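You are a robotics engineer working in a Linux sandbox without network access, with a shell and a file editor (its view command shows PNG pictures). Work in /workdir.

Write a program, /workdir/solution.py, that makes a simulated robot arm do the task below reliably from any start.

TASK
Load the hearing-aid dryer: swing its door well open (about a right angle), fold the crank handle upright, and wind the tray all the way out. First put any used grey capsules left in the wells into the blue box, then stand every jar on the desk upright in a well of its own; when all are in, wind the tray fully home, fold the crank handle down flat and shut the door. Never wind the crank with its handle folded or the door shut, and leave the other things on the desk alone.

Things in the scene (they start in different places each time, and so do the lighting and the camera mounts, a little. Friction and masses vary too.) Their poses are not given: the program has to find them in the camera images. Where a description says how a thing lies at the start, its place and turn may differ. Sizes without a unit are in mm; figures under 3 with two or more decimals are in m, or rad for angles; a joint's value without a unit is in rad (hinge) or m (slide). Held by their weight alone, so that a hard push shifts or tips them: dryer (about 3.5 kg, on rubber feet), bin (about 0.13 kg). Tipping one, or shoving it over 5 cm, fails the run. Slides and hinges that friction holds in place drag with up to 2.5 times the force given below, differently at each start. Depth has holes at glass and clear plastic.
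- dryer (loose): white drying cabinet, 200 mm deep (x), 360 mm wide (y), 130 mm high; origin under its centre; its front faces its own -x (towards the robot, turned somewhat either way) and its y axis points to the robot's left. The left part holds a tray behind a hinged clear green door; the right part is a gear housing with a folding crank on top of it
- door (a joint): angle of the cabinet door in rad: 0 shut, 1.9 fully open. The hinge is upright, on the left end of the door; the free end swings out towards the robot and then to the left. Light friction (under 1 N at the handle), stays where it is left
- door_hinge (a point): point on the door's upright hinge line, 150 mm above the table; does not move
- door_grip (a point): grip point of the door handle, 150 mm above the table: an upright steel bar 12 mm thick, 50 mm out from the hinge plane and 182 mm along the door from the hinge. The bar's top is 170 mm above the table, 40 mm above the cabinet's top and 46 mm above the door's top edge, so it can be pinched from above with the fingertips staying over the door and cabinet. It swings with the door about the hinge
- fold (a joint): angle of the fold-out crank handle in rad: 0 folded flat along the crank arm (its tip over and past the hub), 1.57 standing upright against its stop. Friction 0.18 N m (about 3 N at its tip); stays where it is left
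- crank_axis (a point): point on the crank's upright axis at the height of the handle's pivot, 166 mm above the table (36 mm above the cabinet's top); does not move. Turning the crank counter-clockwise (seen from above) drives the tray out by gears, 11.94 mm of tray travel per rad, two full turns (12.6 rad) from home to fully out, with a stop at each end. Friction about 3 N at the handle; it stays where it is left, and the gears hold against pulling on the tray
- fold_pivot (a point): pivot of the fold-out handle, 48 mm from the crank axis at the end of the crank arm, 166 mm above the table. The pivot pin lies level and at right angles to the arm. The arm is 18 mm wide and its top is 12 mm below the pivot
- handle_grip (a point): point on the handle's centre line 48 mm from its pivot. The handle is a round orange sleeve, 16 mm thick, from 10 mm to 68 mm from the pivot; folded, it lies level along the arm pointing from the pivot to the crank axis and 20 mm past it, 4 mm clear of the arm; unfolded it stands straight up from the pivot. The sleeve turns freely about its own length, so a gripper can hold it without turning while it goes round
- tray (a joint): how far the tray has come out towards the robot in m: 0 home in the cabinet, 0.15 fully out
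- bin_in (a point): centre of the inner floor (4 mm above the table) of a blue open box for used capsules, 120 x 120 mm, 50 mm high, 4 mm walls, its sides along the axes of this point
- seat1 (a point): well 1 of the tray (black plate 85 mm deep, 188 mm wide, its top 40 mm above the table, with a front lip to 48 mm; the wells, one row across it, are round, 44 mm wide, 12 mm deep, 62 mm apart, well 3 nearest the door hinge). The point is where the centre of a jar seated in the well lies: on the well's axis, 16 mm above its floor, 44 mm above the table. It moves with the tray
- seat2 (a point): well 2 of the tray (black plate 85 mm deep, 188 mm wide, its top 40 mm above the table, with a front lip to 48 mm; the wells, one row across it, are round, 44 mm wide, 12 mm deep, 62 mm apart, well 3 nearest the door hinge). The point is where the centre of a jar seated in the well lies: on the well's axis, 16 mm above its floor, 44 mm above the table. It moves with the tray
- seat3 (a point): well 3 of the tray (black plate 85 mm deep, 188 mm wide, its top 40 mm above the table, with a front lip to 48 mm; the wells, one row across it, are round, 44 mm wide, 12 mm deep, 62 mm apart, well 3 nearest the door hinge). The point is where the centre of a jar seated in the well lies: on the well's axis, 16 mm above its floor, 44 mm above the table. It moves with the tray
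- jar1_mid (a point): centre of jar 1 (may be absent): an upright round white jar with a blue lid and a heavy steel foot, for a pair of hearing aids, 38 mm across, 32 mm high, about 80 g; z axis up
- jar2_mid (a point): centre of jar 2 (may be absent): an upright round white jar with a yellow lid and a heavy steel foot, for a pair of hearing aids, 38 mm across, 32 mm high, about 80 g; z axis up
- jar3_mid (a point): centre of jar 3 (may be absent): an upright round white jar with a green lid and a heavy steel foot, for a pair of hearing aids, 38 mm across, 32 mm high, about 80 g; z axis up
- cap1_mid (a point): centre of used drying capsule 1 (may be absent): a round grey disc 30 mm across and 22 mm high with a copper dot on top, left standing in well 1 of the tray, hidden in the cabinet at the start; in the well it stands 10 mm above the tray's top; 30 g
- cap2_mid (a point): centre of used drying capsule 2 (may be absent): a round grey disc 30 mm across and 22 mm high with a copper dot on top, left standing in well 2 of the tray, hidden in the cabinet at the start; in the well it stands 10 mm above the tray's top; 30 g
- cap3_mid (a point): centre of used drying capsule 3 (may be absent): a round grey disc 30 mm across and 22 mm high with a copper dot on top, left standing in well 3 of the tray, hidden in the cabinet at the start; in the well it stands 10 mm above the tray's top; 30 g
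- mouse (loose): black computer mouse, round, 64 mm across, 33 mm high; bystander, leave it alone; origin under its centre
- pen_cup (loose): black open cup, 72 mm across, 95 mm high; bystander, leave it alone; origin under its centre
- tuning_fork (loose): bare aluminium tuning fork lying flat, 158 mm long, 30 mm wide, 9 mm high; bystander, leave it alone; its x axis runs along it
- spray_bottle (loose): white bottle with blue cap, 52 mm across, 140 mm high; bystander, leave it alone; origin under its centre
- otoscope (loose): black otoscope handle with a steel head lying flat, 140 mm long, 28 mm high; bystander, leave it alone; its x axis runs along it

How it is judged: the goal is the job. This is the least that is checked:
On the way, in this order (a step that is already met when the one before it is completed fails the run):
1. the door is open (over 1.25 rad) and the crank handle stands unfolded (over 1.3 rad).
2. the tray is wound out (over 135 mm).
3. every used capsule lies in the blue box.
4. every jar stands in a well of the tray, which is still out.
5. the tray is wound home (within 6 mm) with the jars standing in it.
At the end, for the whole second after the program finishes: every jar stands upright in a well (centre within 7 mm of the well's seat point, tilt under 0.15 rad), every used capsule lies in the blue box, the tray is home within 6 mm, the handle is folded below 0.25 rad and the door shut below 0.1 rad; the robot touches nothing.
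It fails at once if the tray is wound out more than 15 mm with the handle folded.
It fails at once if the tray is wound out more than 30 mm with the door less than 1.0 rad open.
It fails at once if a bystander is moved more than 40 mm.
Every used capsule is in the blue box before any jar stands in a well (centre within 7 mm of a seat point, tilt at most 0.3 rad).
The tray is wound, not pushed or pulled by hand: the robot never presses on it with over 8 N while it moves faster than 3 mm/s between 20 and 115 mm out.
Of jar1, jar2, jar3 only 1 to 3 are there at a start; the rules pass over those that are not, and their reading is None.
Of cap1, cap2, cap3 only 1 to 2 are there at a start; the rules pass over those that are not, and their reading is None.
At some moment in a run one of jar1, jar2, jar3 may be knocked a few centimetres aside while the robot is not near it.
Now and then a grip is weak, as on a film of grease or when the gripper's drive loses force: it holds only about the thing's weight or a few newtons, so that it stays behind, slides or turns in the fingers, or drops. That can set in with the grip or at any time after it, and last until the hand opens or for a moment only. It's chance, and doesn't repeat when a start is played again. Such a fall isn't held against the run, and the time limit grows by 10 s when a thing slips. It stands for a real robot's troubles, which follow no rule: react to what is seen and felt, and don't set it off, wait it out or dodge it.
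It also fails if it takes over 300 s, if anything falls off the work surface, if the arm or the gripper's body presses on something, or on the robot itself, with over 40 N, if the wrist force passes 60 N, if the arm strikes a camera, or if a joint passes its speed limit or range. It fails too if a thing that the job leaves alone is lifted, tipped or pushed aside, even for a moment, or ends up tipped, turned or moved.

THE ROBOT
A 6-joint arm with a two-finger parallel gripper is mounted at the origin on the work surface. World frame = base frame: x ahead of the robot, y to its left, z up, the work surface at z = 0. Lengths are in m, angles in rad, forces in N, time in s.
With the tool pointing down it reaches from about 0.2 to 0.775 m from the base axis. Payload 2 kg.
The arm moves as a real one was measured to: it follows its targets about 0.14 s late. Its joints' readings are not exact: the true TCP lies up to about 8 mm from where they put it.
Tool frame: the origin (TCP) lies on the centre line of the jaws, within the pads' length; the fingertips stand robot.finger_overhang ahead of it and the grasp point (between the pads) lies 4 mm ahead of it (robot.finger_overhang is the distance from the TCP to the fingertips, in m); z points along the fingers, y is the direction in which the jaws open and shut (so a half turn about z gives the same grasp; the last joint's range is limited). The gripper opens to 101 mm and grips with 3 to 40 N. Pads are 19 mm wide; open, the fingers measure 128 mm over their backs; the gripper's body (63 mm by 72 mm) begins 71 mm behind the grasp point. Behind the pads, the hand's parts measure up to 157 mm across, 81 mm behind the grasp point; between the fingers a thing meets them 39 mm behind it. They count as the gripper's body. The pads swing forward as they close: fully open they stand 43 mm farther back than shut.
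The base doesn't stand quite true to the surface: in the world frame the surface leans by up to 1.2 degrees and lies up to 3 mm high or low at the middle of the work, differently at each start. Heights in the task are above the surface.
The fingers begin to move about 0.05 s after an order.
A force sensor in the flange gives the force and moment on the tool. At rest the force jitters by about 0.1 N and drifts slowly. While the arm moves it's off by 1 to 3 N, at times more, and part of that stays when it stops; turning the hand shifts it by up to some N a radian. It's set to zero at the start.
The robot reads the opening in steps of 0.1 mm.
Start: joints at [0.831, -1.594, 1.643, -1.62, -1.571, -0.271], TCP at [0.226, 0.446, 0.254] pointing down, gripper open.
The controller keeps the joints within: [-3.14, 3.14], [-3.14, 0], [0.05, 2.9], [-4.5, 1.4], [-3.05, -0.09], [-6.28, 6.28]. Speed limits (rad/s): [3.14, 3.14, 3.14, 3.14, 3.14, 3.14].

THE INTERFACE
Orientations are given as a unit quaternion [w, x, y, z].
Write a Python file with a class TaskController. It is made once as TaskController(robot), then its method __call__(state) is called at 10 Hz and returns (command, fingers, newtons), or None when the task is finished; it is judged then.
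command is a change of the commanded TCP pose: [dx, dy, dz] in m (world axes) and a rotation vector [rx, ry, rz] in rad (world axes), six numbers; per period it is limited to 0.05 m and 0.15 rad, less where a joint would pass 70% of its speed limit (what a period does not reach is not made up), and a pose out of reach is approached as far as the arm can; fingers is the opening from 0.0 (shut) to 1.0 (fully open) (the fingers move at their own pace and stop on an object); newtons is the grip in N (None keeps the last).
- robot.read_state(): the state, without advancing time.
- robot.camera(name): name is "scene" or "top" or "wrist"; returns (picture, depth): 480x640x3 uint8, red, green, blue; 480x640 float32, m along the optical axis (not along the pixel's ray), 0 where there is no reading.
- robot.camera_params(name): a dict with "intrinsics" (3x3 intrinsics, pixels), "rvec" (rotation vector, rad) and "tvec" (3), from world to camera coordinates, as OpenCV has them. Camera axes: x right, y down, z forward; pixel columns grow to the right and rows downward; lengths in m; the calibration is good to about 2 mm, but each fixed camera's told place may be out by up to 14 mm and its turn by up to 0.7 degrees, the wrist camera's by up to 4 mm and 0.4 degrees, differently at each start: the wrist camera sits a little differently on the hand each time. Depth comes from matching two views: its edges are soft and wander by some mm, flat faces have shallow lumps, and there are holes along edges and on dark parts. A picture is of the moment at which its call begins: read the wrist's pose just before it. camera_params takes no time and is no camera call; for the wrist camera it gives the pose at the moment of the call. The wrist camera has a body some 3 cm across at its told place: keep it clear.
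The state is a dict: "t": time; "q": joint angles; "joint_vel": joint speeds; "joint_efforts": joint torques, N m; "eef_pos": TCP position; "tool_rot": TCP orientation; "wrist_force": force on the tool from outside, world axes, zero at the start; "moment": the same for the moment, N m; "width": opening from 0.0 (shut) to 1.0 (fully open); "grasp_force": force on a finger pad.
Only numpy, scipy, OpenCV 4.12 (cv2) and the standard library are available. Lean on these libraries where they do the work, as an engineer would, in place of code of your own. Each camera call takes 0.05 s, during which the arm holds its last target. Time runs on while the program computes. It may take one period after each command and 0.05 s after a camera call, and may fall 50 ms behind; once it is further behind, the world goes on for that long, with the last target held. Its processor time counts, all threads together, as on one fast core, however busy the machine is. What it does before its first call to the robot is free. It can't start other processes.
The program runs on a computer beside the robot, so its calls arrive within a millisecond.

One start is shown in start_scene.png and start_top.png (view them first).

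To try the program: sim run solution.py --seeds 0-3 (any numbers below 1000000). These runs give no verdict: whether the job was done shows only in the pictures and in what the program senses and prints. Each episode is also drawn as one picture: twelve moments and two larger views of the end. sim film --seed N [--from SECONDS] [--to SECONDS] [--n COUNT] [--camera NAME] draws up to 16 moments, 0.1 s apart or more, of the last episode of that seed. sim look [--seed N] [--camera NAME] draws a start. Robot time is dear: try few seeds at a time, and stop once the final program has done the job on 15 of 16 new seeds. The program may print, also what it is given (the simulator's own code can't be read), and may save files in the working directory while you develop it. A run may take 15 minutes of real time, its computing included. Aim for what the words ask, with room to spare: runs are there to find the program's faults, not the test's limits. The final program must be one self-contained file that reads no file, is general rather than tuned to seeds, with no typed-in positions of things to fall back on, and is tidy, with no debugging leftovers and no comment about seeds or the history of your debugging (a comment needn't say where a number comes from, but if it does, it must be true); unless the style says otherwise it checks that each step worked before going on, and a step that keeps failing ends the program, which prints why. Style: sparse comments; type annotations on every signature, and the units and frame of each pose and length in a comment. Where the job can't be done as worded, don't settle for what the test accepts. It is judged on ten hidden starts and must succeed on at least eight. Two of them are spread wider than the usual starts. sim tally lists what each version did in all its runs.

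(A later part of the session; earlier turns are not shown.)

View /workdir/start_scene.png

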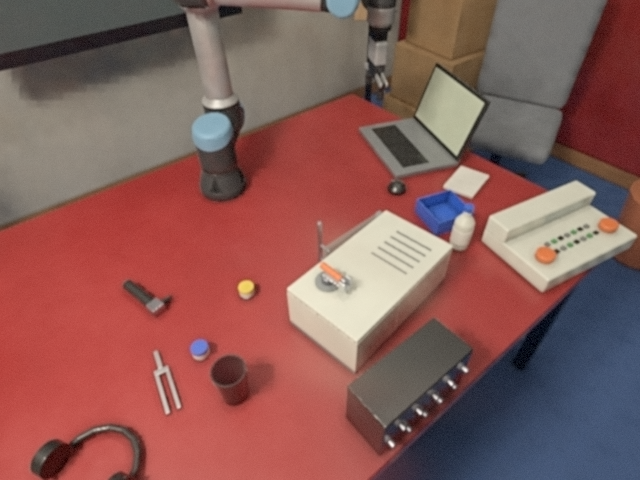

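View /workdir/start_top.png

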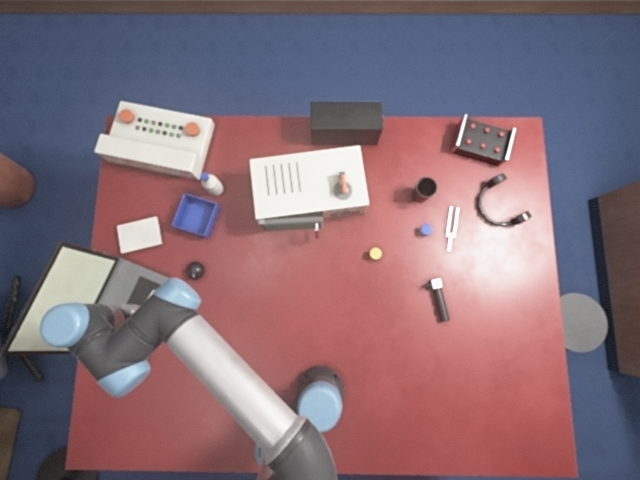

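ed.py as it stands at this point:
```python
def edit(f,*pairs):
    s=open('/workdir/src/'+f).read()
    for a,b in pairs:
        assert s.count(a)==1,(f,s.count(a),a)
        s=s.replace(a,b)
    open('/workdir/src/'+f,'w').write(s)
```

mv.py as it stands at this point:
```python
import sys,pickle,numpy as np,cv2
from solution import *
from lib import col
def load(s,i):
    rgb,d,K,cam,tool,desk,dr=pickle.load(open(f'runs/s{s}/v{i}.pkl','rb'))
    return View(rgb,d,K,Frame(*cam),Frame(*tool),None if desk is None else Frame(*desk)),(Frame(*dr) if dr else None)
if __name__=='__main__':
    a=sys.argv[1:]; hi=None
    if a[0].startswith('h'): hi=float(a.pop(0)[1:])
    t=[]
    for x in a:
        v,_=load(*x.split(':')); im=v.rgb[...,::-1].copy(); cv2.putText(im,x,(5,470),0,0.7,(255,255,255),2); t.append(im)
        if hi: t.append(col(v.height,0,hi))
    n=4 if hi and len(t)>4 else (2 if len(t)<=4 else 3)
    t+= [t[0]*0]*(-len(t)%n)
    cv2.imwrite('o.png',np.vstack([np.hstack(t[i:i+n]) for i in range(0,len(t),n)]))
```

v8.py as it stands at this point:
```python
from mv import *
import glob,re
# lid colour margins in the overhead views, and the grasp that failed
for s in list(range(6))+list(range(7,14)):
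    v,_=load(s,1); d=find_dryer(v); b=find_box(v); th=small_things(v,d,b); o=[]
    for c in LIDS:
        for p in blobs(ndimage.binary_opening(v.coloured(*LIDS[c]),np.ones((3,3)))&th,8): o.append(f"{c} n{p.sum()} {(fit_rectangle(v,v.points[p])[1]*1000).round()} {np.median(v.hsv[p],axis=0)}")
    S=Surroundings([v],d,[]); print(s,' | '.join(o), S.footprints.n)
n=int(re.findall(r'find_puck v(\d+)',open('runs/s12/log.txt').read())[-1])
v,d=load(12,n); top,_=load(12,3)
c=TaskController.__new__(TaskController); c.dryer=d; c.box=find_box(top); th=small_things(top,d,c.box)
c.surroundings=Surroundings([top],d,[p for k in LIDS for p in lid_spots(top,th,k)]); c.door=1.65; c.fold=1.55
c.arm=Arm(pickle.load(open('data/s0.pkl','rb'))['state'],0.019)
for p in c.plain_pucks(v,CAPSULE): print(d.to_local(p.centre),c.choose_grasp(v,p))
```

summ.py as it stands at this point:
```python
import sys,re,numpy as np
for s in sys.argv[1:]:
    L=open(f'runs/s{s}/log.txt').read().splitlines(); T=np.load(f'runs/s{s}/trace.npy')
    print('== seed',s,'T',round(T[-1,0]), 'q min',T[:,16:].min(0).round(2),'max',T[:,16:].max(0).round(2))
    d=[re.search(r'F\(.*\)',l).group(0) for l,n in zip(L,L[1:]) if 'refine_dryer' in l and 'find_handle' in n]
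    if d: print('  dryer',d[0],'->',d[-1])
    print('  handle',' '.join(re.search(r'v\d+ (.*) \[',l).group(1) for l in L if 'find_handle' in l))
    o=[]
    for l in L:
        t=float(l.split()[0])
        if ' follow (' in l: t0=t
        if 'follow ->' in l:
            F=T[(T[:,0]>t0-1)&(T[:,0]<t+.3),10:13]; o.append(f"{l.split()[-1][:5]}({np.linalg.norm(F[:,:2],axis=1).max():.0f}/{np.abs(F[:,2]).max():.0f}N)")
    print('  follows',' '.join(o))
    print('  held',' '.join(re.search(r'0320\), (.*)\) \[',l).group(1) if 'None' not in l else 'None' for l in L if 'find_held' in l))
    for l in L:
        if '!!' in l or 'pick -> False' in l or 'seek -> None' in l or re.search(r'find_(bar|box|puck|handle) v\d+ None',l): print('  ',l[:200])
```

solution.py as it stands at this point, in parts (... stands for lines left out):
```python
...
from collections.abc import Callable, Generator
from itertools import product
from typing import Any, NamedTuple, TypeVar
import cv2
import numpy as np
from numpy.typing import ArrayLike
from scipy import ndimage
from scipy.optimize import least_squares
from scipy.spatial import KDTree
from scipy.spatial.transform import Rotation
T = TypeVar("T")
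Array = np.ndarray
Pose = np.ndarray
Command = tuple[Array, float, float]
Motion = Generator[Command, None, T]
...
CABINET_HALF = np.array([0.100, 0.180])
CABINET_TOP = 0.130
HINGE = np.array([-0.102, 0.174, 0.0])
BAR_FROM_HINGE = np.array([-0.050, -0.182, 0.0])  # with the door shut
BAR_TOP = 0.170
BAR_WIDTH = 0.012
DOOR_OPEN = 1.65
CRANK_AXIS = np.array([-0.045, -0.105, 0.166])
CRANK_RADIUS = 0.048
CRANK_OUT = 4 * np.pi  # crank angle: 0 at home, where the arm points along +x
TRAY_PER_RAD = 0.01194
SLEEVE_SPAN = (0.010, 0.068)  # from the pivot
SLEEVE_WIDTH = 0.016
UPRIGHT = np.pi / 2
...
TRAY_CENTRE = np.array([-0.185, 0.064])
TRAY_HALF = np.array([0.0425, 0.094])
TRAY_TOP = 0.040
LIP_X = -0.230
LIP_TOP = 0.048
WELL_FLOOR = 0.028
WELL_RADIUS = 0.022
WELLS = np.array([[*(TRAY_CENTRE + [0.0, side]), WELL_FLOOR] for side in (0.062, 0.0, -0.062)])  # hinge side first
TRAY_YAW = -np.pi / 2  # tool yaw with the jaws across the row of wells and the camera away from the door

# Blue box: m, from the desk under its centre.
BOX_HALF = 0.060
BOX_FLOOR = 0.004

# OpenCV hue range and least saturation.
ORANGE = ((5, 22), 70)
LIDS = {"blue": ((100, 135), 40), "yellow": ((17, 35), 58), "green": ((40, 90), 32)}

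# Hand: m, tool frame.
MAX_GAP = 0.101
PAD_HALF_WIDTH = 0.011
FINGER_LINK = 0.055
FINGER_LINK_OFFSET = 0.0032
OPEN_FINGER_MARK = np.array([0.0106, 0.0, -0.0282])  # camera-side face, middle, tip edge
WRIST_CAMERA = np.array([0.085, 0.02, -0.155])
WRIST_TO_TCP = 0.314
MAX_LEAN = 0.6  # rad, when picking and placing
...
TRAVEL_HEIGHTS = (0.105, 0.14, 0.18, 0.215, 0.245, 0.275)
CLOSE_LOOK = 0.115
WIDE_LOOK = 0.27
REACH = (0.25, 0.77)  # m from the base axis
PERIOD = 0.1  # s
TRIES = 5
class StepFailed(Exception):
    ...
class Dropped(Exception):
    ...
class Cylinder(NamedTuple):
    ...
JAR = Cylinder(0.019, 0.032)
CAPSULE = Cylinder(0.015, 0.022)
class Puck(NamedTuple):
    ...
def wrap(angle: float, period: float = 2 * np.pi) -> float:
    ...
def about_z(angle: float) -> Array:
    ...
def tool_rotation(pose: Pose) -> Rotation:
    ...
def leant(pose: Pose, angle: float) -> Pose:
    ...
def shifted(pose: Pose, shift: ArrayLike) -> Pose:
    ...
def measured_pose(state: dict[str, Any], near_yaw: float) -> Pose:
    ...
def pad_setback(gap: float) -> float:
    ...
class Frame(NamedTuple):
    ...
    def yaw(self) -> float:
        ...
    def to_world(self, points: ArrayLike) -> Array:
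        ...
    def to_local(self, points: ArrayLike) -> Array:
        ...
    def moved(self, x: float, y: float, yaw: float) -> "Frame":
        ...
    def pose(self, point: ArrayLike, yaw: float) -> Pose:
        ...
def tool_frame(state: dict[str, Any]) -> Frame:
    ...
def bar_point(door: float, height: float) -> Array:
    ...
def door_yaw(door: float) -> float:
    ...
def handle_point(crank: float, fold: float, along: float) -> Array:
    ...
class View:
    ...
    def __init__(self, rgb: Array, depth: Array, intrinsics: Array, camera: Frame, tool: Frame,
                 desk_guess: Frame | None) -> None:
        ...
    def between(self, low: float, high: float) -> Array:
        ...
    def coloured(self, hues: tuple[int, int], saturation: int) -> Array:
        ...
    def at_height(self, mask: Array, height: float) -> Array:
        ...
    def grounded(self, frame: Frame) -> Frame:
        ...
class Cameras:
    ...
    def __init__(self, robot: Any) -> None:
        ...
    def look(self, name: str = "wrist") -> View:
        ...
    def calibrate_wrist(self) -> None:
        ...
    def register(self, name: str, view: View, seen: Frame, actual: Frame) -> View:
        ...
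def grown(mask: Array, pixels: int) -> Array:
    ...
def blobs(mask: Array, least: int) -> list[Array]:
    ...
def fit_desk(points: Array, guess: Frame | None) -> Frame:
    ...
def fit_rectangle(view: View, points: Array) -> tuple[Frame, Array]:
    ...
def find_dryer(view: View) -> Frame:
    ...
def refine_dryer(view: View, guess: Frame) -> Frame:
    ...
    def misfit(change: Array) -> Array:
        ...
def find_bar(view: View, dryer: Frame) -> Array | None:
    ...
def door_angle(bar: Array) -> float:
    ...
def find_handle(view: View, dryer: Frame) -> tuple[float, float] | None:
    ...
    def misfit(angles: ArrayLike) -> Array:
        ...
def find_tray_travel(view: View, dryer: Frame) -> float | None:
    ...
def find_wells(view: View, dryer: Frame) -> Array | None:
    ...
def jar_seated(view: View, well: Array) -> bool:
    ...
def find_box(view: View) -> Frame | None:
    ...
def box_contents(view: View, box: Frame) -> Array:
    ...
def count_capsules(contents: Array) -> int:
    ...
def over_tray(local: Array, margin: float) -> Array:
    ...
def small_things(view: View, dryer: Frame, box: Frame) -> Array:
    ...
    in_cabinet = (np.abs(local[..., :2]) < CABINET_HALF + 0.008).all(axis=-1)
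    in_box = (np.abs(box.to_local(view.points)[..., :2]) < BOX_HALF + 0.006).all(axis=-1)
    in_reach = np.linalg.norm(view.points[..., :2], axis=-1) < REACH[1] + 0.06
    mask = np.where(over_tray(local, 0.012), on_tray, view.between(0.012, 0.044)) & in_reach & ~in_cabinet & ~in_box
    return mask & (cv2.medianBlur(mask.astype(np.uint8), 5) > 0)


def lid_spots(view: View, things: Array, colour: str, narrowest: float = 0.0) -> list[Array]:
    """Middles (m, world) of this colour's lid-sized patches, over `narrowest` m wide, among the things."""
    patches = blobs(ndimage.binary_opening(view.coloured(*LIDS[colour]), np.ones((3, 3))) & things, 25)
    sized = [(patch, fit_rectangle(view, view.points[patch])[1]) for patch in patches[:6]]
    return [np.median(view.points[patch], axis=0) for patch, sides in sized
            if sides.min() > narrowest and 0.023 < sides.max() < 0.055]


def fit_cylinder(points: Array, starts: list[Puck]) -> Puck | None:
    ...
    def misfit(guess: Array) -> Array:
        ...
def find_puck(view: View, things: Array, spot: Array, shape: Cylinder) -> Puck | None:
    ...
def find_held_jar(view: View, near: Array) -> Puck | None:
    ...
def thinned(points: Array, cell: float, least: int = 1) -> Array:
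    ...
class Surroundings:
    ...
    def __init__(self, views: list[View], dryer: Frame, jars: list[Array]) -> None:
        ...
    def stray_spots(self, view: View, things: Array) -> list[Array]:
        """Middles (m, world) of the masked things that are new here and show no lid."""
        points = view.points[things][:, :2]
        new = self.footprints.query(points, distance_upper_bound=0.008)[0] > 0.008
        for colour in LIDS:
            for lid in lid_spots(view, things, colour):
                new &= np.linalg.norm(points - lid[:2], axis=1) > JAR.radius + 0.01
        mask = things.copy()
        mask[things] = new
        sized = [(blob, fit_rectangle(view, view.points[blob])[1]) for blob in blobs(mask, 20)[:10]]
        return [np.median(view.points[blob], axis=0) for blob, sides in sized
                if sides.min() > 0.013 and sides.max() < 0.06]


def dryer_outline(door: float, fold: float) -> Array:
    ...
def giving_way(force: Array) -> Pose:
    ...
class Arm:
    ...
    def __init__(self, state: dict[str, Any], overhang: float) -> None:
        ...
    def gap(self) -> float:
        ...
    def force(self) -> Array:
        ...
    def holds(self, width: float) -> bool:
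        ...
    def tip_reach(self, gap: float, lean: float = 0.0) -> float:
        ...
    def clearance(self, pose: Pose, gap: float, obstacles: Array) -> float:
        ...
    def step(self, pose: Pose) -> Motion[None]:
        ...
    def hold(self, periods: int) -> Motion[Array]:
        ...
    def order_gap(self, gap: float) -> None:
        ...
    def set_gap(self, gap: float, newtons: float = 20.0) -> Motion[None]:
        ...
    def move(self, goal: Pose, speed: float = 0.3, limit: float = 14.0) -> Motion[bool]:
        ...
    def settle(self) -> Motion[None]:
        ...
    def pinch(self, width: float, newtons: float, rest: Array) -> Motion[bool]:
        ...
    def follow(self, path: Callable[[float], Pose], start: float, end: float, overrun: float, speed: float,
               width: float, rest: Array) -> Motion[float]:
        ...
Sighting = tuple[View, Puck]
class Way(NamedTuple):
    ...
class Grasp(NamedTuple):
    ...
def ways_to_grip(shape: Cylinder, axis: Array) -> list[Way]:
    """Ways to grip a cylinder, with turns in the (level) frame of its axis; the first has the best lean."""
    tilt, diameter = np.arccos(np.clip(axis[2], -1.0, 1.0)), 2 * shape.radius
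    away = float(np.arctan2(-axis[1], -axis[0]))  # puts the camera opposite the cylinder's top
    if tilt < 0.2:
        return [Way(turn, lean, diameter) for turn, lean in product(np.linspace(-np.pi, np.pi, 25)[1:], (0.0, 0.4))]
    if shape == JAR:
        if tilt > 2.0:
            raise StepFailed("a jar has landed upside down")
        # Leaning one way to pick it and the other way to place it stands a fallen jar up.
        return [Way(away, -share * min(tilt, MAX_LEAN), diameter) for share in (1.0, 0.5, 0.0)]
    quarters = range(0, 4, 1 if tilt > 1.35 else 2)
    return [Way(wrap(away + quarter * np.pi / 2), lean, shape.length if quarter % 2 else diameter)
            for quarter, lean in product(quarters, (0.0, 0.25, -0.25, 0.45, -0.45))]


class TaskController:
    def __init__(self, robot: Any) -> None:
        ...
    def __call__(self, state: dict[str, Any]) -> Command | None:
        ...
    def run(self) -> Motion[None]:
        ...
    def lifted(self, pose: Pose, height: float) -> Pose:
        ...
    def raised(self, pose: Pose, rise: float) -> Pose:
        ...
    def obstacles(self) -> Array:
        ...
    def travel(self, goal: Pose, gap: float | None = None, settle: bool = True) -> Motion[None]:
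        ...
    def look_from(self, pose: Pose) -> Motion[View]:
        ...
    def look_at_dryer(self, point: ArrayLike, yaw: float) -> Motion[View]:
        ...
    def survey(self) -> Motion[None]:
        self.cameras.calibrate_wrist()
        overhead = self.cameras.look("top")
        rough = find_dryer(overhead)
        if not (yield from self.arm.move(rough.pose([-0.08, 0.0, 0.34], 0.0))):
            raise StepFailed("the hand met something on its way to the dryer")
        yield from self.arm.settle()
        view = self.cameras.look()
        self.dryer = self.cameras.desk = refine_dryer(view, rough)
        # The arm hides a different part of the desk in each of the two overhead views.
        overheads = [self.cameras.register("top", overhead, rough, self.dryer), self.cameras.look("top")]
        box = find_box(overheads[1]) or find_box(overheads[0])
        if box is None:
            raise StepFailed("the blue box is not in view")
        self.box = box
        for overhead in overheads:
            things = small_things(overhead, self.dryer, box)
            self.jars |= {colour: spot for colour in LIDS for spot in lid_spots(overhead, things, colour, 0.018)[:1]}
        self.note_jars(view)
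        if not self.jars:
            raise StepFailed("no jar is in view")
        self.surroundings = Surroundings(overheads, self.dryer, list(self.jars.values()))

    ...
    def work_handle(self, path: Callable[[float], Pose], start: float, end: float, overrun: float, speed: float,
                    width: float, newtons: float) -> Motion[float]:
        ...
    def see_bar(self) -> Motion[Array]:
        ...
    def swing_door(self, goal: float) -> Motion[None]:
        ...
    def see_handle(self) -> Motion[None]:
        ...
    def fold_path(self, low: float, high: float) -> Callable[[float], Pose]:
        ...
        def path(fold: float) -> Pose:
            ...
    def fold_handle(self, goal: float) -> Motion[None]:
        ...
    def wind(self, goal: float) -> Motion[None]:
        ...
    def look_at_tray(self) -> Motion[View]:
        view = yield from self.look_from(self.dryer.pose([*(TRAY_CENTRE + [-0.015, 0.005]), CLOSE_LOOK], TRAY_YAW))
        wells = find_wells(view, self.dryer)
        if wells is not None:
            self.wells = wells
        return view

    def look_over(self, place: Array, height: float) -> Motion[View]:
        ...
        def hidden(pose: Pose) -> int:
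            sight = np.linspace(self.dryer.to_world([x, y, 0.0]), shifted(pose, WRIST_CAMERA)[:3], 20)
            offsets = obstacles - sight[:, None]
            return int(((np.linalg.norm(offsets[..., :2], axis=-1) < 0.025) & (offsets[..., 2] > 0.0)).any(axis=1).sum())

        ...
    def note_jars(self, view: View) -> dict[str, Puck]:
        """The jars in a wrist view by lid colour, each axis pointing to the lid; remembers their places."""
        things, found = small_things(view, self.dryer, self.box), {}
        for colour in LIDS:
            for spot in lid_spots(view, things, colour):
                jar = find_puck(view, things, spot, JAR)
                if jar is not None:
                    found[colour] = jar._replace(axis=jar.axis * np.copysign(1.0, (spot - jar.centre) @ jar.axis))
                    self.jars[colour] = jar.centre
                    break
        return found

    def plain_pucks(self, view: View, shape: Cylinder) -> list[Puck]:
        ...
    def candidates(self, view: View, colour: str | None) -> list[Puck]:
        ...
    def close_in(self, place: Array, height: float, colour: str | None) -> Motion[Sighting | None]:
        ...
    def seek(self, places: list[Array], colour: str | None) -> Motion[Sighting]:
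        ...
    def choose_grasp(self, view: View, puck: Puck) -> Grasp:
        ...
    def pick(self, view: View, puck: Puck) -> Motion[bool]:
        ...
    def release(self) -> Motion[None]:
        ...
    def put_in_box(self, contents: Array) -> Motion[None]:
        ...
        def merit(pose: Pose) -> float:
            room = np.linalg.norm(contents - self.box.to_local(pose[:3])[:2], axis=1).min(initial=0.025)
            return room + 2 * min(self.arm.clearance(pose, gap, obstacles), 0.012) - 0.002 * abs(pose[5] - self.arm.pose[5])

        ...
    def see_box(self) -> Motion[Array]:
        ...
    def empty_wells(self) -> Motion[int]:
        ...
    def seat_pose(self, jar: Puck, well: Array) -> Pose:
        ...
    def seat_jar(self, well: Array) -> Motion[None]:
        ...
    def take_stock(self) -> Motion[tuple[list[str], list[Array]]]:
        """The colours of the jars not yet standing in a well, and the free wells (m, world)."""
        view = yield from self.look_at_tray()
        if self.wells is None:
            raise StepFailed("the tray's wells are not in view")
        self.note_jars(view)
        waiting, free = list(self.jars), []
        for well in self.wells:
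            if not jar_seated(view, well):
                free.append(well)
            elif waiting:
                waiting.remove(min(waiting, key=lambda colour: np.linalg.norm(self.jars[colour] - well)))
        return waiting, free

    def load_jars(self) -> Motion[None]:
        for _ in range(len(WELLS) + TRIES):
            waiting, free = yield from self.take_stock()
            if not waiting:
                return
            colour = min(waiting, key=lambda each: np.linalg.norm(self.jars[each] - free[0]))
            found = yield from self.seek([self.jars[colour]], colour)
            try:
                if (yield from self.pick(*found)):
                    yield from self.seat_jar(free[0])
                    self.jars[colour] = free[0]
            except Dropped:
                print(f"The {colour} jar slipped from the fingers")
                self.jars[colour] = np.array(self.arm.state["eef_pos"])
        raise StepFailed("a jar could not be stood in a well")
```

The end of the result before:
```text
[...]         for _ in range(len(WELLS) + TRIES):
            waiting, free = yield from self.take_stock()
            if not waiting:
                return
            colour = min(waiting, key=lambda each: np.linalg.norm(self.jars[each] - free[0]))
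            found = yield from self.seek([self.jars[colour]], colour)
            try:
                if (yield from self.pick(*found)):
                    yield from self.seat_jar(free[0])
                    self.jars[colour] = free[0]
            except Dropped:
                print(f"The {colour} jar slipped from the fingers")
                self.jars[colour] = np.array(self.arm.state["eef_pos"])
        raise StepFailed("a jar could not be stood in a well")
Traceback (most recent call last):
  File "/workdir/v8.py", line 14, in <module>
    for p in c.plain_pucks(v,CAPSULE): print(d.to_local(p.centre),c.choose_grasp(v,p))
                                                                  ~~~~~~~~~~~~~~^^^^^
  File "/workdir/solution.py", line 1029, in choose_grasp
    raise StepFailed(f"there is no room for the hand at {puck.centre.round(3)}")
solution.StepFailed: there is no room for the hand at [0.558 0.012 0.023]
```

```bash
cd /workdir; python3 - <<'E'
from ed import edit
edit('c_things.py',('''colour: str, narrowest: float = 0.0) -> list[Array]:
    """Middles (m, world) of this colour's lid-sized patches, over `narrowest` m wide, among the things."""''','''colour: str) -> list[Array]:
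    """Middles (m, world) of this colour's lid-sized patches among the masked things."""'''),
('''& things, 25)
    sized = [(patch, fit_rectangle(view, view.points[patch])[1]) for patch in patches[:6]]
    return [np.median(view.points[patch], axis=0) for patch, sides in sized
            if sides.min() > narrowest and 0.023 < sides.max() < 0.055]
''','''& things, 18)
    spots = []
    for patch in patches[:6]:
        spot = np.median(view.points[patch], axis=0)
        blur = 4 * np.linalg.norm(spot - view.camera.origin) / view.intrinsics[0, 0]
        if 0.026 - blur < fit_rectangle(view, view.points[patch])[1].max() < 0.055:
            spots.append(spot)
    return spots
'''))
edit('a_base.py',('"yellow": ((17, 35), 58)','"yellow": ((16, 35), 58)'))
edit('e_task.py',("things, colour, 0.018)","things, colour)"),
("(0.0, 0.25, -0.25, 0.45, -0.45)","(0.0, 0.1, -0.1, 0.25, -0.25, 0.45, -0.45)"),
('''            return int(((np.linalg.norm(offsets[..., :2], axis=-1) < 0.025) & (offsets[..., 2] > 0.0)).any(axis=1).sum())
''','''            under = (np.linalg.norm(offsets[..., :2], axis=-1) < 0.025) & (offsets[..., 2] > 0.0)
            return int(under.any(axis=1).sum())
'''),
('''            room = np.linalg.norm(contents - self.box.to_local(pose[:3])[:2], axis=1).min(initial=0.025)
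            return room + 2 * min(self.arm.clearance(pose, gap, obstacles), 0.012) - 0.002 * abs(pose[5] - self.arm.pose[5])
''','''            floor = np.linalg.norm(contents - self.box.to_local(pose[:3])[:2], axis=1).min(initial=0.025)
            room = min(self.arm.clearance(pose, gap, obstacles), 0.012)
            return floor + 2 * room - 0.002 * abs(pose[5] - self.arm.pose[5])
'''),
('''            if not waiting:
                return
            colour =''','''            if not waiting:
                return
            colour ='''),
('''        wells = find_wells(view, self.dryer)
        if wells is not None:
            self.wells = wells
''','''        wells = find_wells(view, self.dryer)
        if wells is not None:
            self.wells = wells
        elif self.wells is None:
            raise StepFailed("the tray's wells are not where a wound-out tray has them")
'''),
('''        if self.wells is None:
            raise StepFailed("the tray's wells are not in view")
''',''))
E
cat src/*.py > solution.py; python3 - <<'E'
s=open('/workdir/v8.py').read()
s=s.replace("for p in c.plain_pucks","_c=Arm.clearance\ndef cl(s,p,g,o):\n    r=_c(s,p,g,o)\n    if r>-0.012: print(p.round(2)[3:],g,round(r,4))\n    return r\nArm.clearance=cl\nfor p in c.plain_pucks")
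open('/workdir/v8.py','w').write(s)
E
python3 v8.py; python3 mv.py h0.07 12:13
cat > v9.py <<'E'
from mv import *
import re,sys
for s in sys.argv[1:]:
    n=int(re.findall(r'find_wells v(\d+)',open(f'runs/s{s}/log.txt').read())[0]); view,dryer=load(s,n); dryer=view.grounded(dryer)
    sunken = view.between(WELL_FLOOR - 0.005, (WELL_FLOOR + TRAY_TOP) / 2) & ~grown(view.height < 0.015, 5)
    points = dryer.to_local(view.at_height(ndimage.binary_opening(sunken), TRAY_TOP - 0.003))[:, :2]; o=[]
    for w in WELLS[:,:2]:
        a=np.linalg.norm(points-w,axis=1); c,r=cv2.minEnclosingCircle((1000*points[a<0.031]).astype(np.float32)); o.append(f'{(a<0.01).sum()} {(np.array(c)-w*1000).round(1)} r{r:.1f}')
    print(s,' | '.join(o))
E
python3 v9.py 0 1 2 3 4 5 7 8 9 10 11 12 13
```

View /workdir/o.png

```text
0 blue n84 [41. 31.] [119.  86. 154.] 15435
1 blue n87 [34. 41.] [117.  86. 169.] 16026
2 yellow n77 [29. 32.] [ 21.  98. 229.] | green n65 [28. 30.] [ 56.  62. 144.] 15289
3 blue n86 [31. 35.] [120.  79. 167.] | yellow n83 [33. 35.] [ 21.  94. 240.] | green n91 [37. 32.] [ 57.  62. 181.] 15223
4 blue n76 [36. 29.] [119.  69. 208.] | green n59 [29. 28.] [ 55.  59. 193.] 15957
5 yellow n89 [32. 36.] [ 20.  94. 213.] | green n86 [32. 35.] [ 58.  61. 151.] 15911
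7 blue n98 [34. 35.] [118.   88.5 172. ] | yellow n96 [33. 39.] [ 22.  94. 238.] | green n72 [33. 28.] [ 56.5  62.5 167.5] 15193
8 green n68 [32. 30.] [ 56.  64. 184.] 16860
9 blue n75 [30. 35.] [120.  81. 159.] | yellow n67 [29. 29.] [ 18. 100. 189.] 15361
10 yellow n101 [35. 40.] [ 23.  88. 215.] 16397
11 blue n86 [32. 34.] [118.5  83.  213. ] 15321
12 green n70 [28. 32.] [ 56.   50.5 200. ] 15950
13 blue n78 [28. 31.] [120.   81.5 174. ] | yellow n90 [33. 38.] [ 20.5  92.  229. ] | green n60 [25. 29.] [ 55.   57.5 164. ] 16120
[ 0.09 -0.02 -1.43] 0.048 -0.0104
[ 0.09 -0.02 -1.43] 0.04 -0.0104
[-0.11 -0.05 -1.43] 0.048 -0.0108
[-0.11 -0.05 -1.43] 0.04 -0.0108
[-0.25 -0.07 -1.43] 0.048 -0.0109
[-0.25 -0.07 -1.43] 0.04 -0.0107
[-0.45 -0.09 -1.43] 0.048 -0.0109
[-0.45 -0.09 -1.43] 0.04 -0.0109
[-0.01 -0.03  0.14] 0.039999999999999994 -0.0107
[-0.01 -0.03  0.14] 0.032 -0.0107
[ 0.01 -0.13  0.14] 0.039999999999999994 -0.0107
[ 0.01 -0.13  0.14] 0.032 -0.0107
[ 0.03 -0.28  0.14] 0.039999999999999994 -0.0066
[ 0.03 -0.28  0.14] 0.032 -0.0066
[ 0.06 -0.48  0.14] 0.039999999999999994 -0.011
[ 0.06 -0.48  0.14] 0.032 -0.011
[-0.11 -0.05 -4.57] 0.048 -0.0108
[-0.11 -0.05 -4.57] 0.04 -0.0108
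[ 0.09 -0.02 -4.57] 0.048 -0.0104
[ 0.09 -0.02 -4.57] 0.04 -0.0104
[-0.25 -0.07 -4.57] 0.048 -0.0109
[-0.25 -0.07 -4.57] 0.04 -0.0107
[-0.45 -0.09 -4.57] 0.048 -0.0109
[-0.45 -0.09 -4.57] 0.04 -0.0109
[-0.01 -0.03 -3.  ] 0.039999999999999994 -0.007
[-0.01 -0.03 -3.  ] 0.032 -0.007
[ 0.01 -0.13 -3.  ] 0.039999999999999994 -0.0039
[ 0.01 -0.13 -3.  ] 0.032 -0.0034
[ 0.03 -0.28 -3.  ] 0.039999999999999994 -0.0066
[ 0.03 -0.28 -3.  ] 0.032 -0.0066
[ 0.06 -0.48 -3.  ] 0.039999999999999994 -0.011
[ 0.06 -0.48 -3.  ] 0.032 -0.011
[-0.1315 -0.0284  0.0158] Grasp(pose=array([ 0.5573,  0.0119,  0.0301,  0.0074, -0.1303, -3.0015]), width=0.022, gap=0.039999999999999994)
0 0 [-3.5 -2.5] r21.8 | 882 [-3.8 -2.5] r21.9 | 1201 [-3.4 -1.8] r22.2
1 686 [-2.8  0.5] r21.3 | 0 [-3.   0.6] r21.7 | 1199 [-3.2  1. ] r21.7
2 677 [-5.2  0.4] r21.3 | 42 [-5.3  0.4] r21.7 | 0 [-5.5  1.1] r22.0
3 0 [-4.2 -1.2] r21.7 | 0 [-3.5 -0.7] r21.9 | 1211 [-3.7 -0.6] r22.0
4 0 [-3.8 -0.1] r21.5 | 31 [-3.9 -0.1] r22.1 | 1165 [-4.   0.6] r22.0
5 0 [-5.2  0.1] r21.6 | 894 [-5.5 -0.6] r22.0 | 1205 [-5.2 -0. ] r22.1
7 684 [-4.1  1.1] r21.8 | 60 [-4.   1.2] r22.0 | 1206 [-3.9  2. ] r22.1
8 687 [-5.8  0.3] r22.1 | 900 [-5.9  1.6] r21.8 | 0 [-5.5  1.7] r22.0
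9 689 [-6.7 -1.8] r21.3 | 0 [-7.  -1.5] r21.6 | 0 [-7.1 -0.8] r21.8
10 0 [-3.4 -1.3] r21.7 | 871 [-3.2 -1.2] r22.2 | 0 [-3.7 -1.2] r21.9
11 0 [-4.8  2.6] r21.7 | 885 [-5.1  2.7] r22.0 | 45 [-4.9  3.1] r22.1
12 687 [-4.6 -0.2] r21.4 | 914 [-4.9 -0.2] r22.0 | 0 [-5.1  0.4] r22.0
13 694 [-7.  -0.5] r21.5 | 16 [-7.5 -0.2] r21.6 | 1226 [-7.3  0.6] r21.7
```

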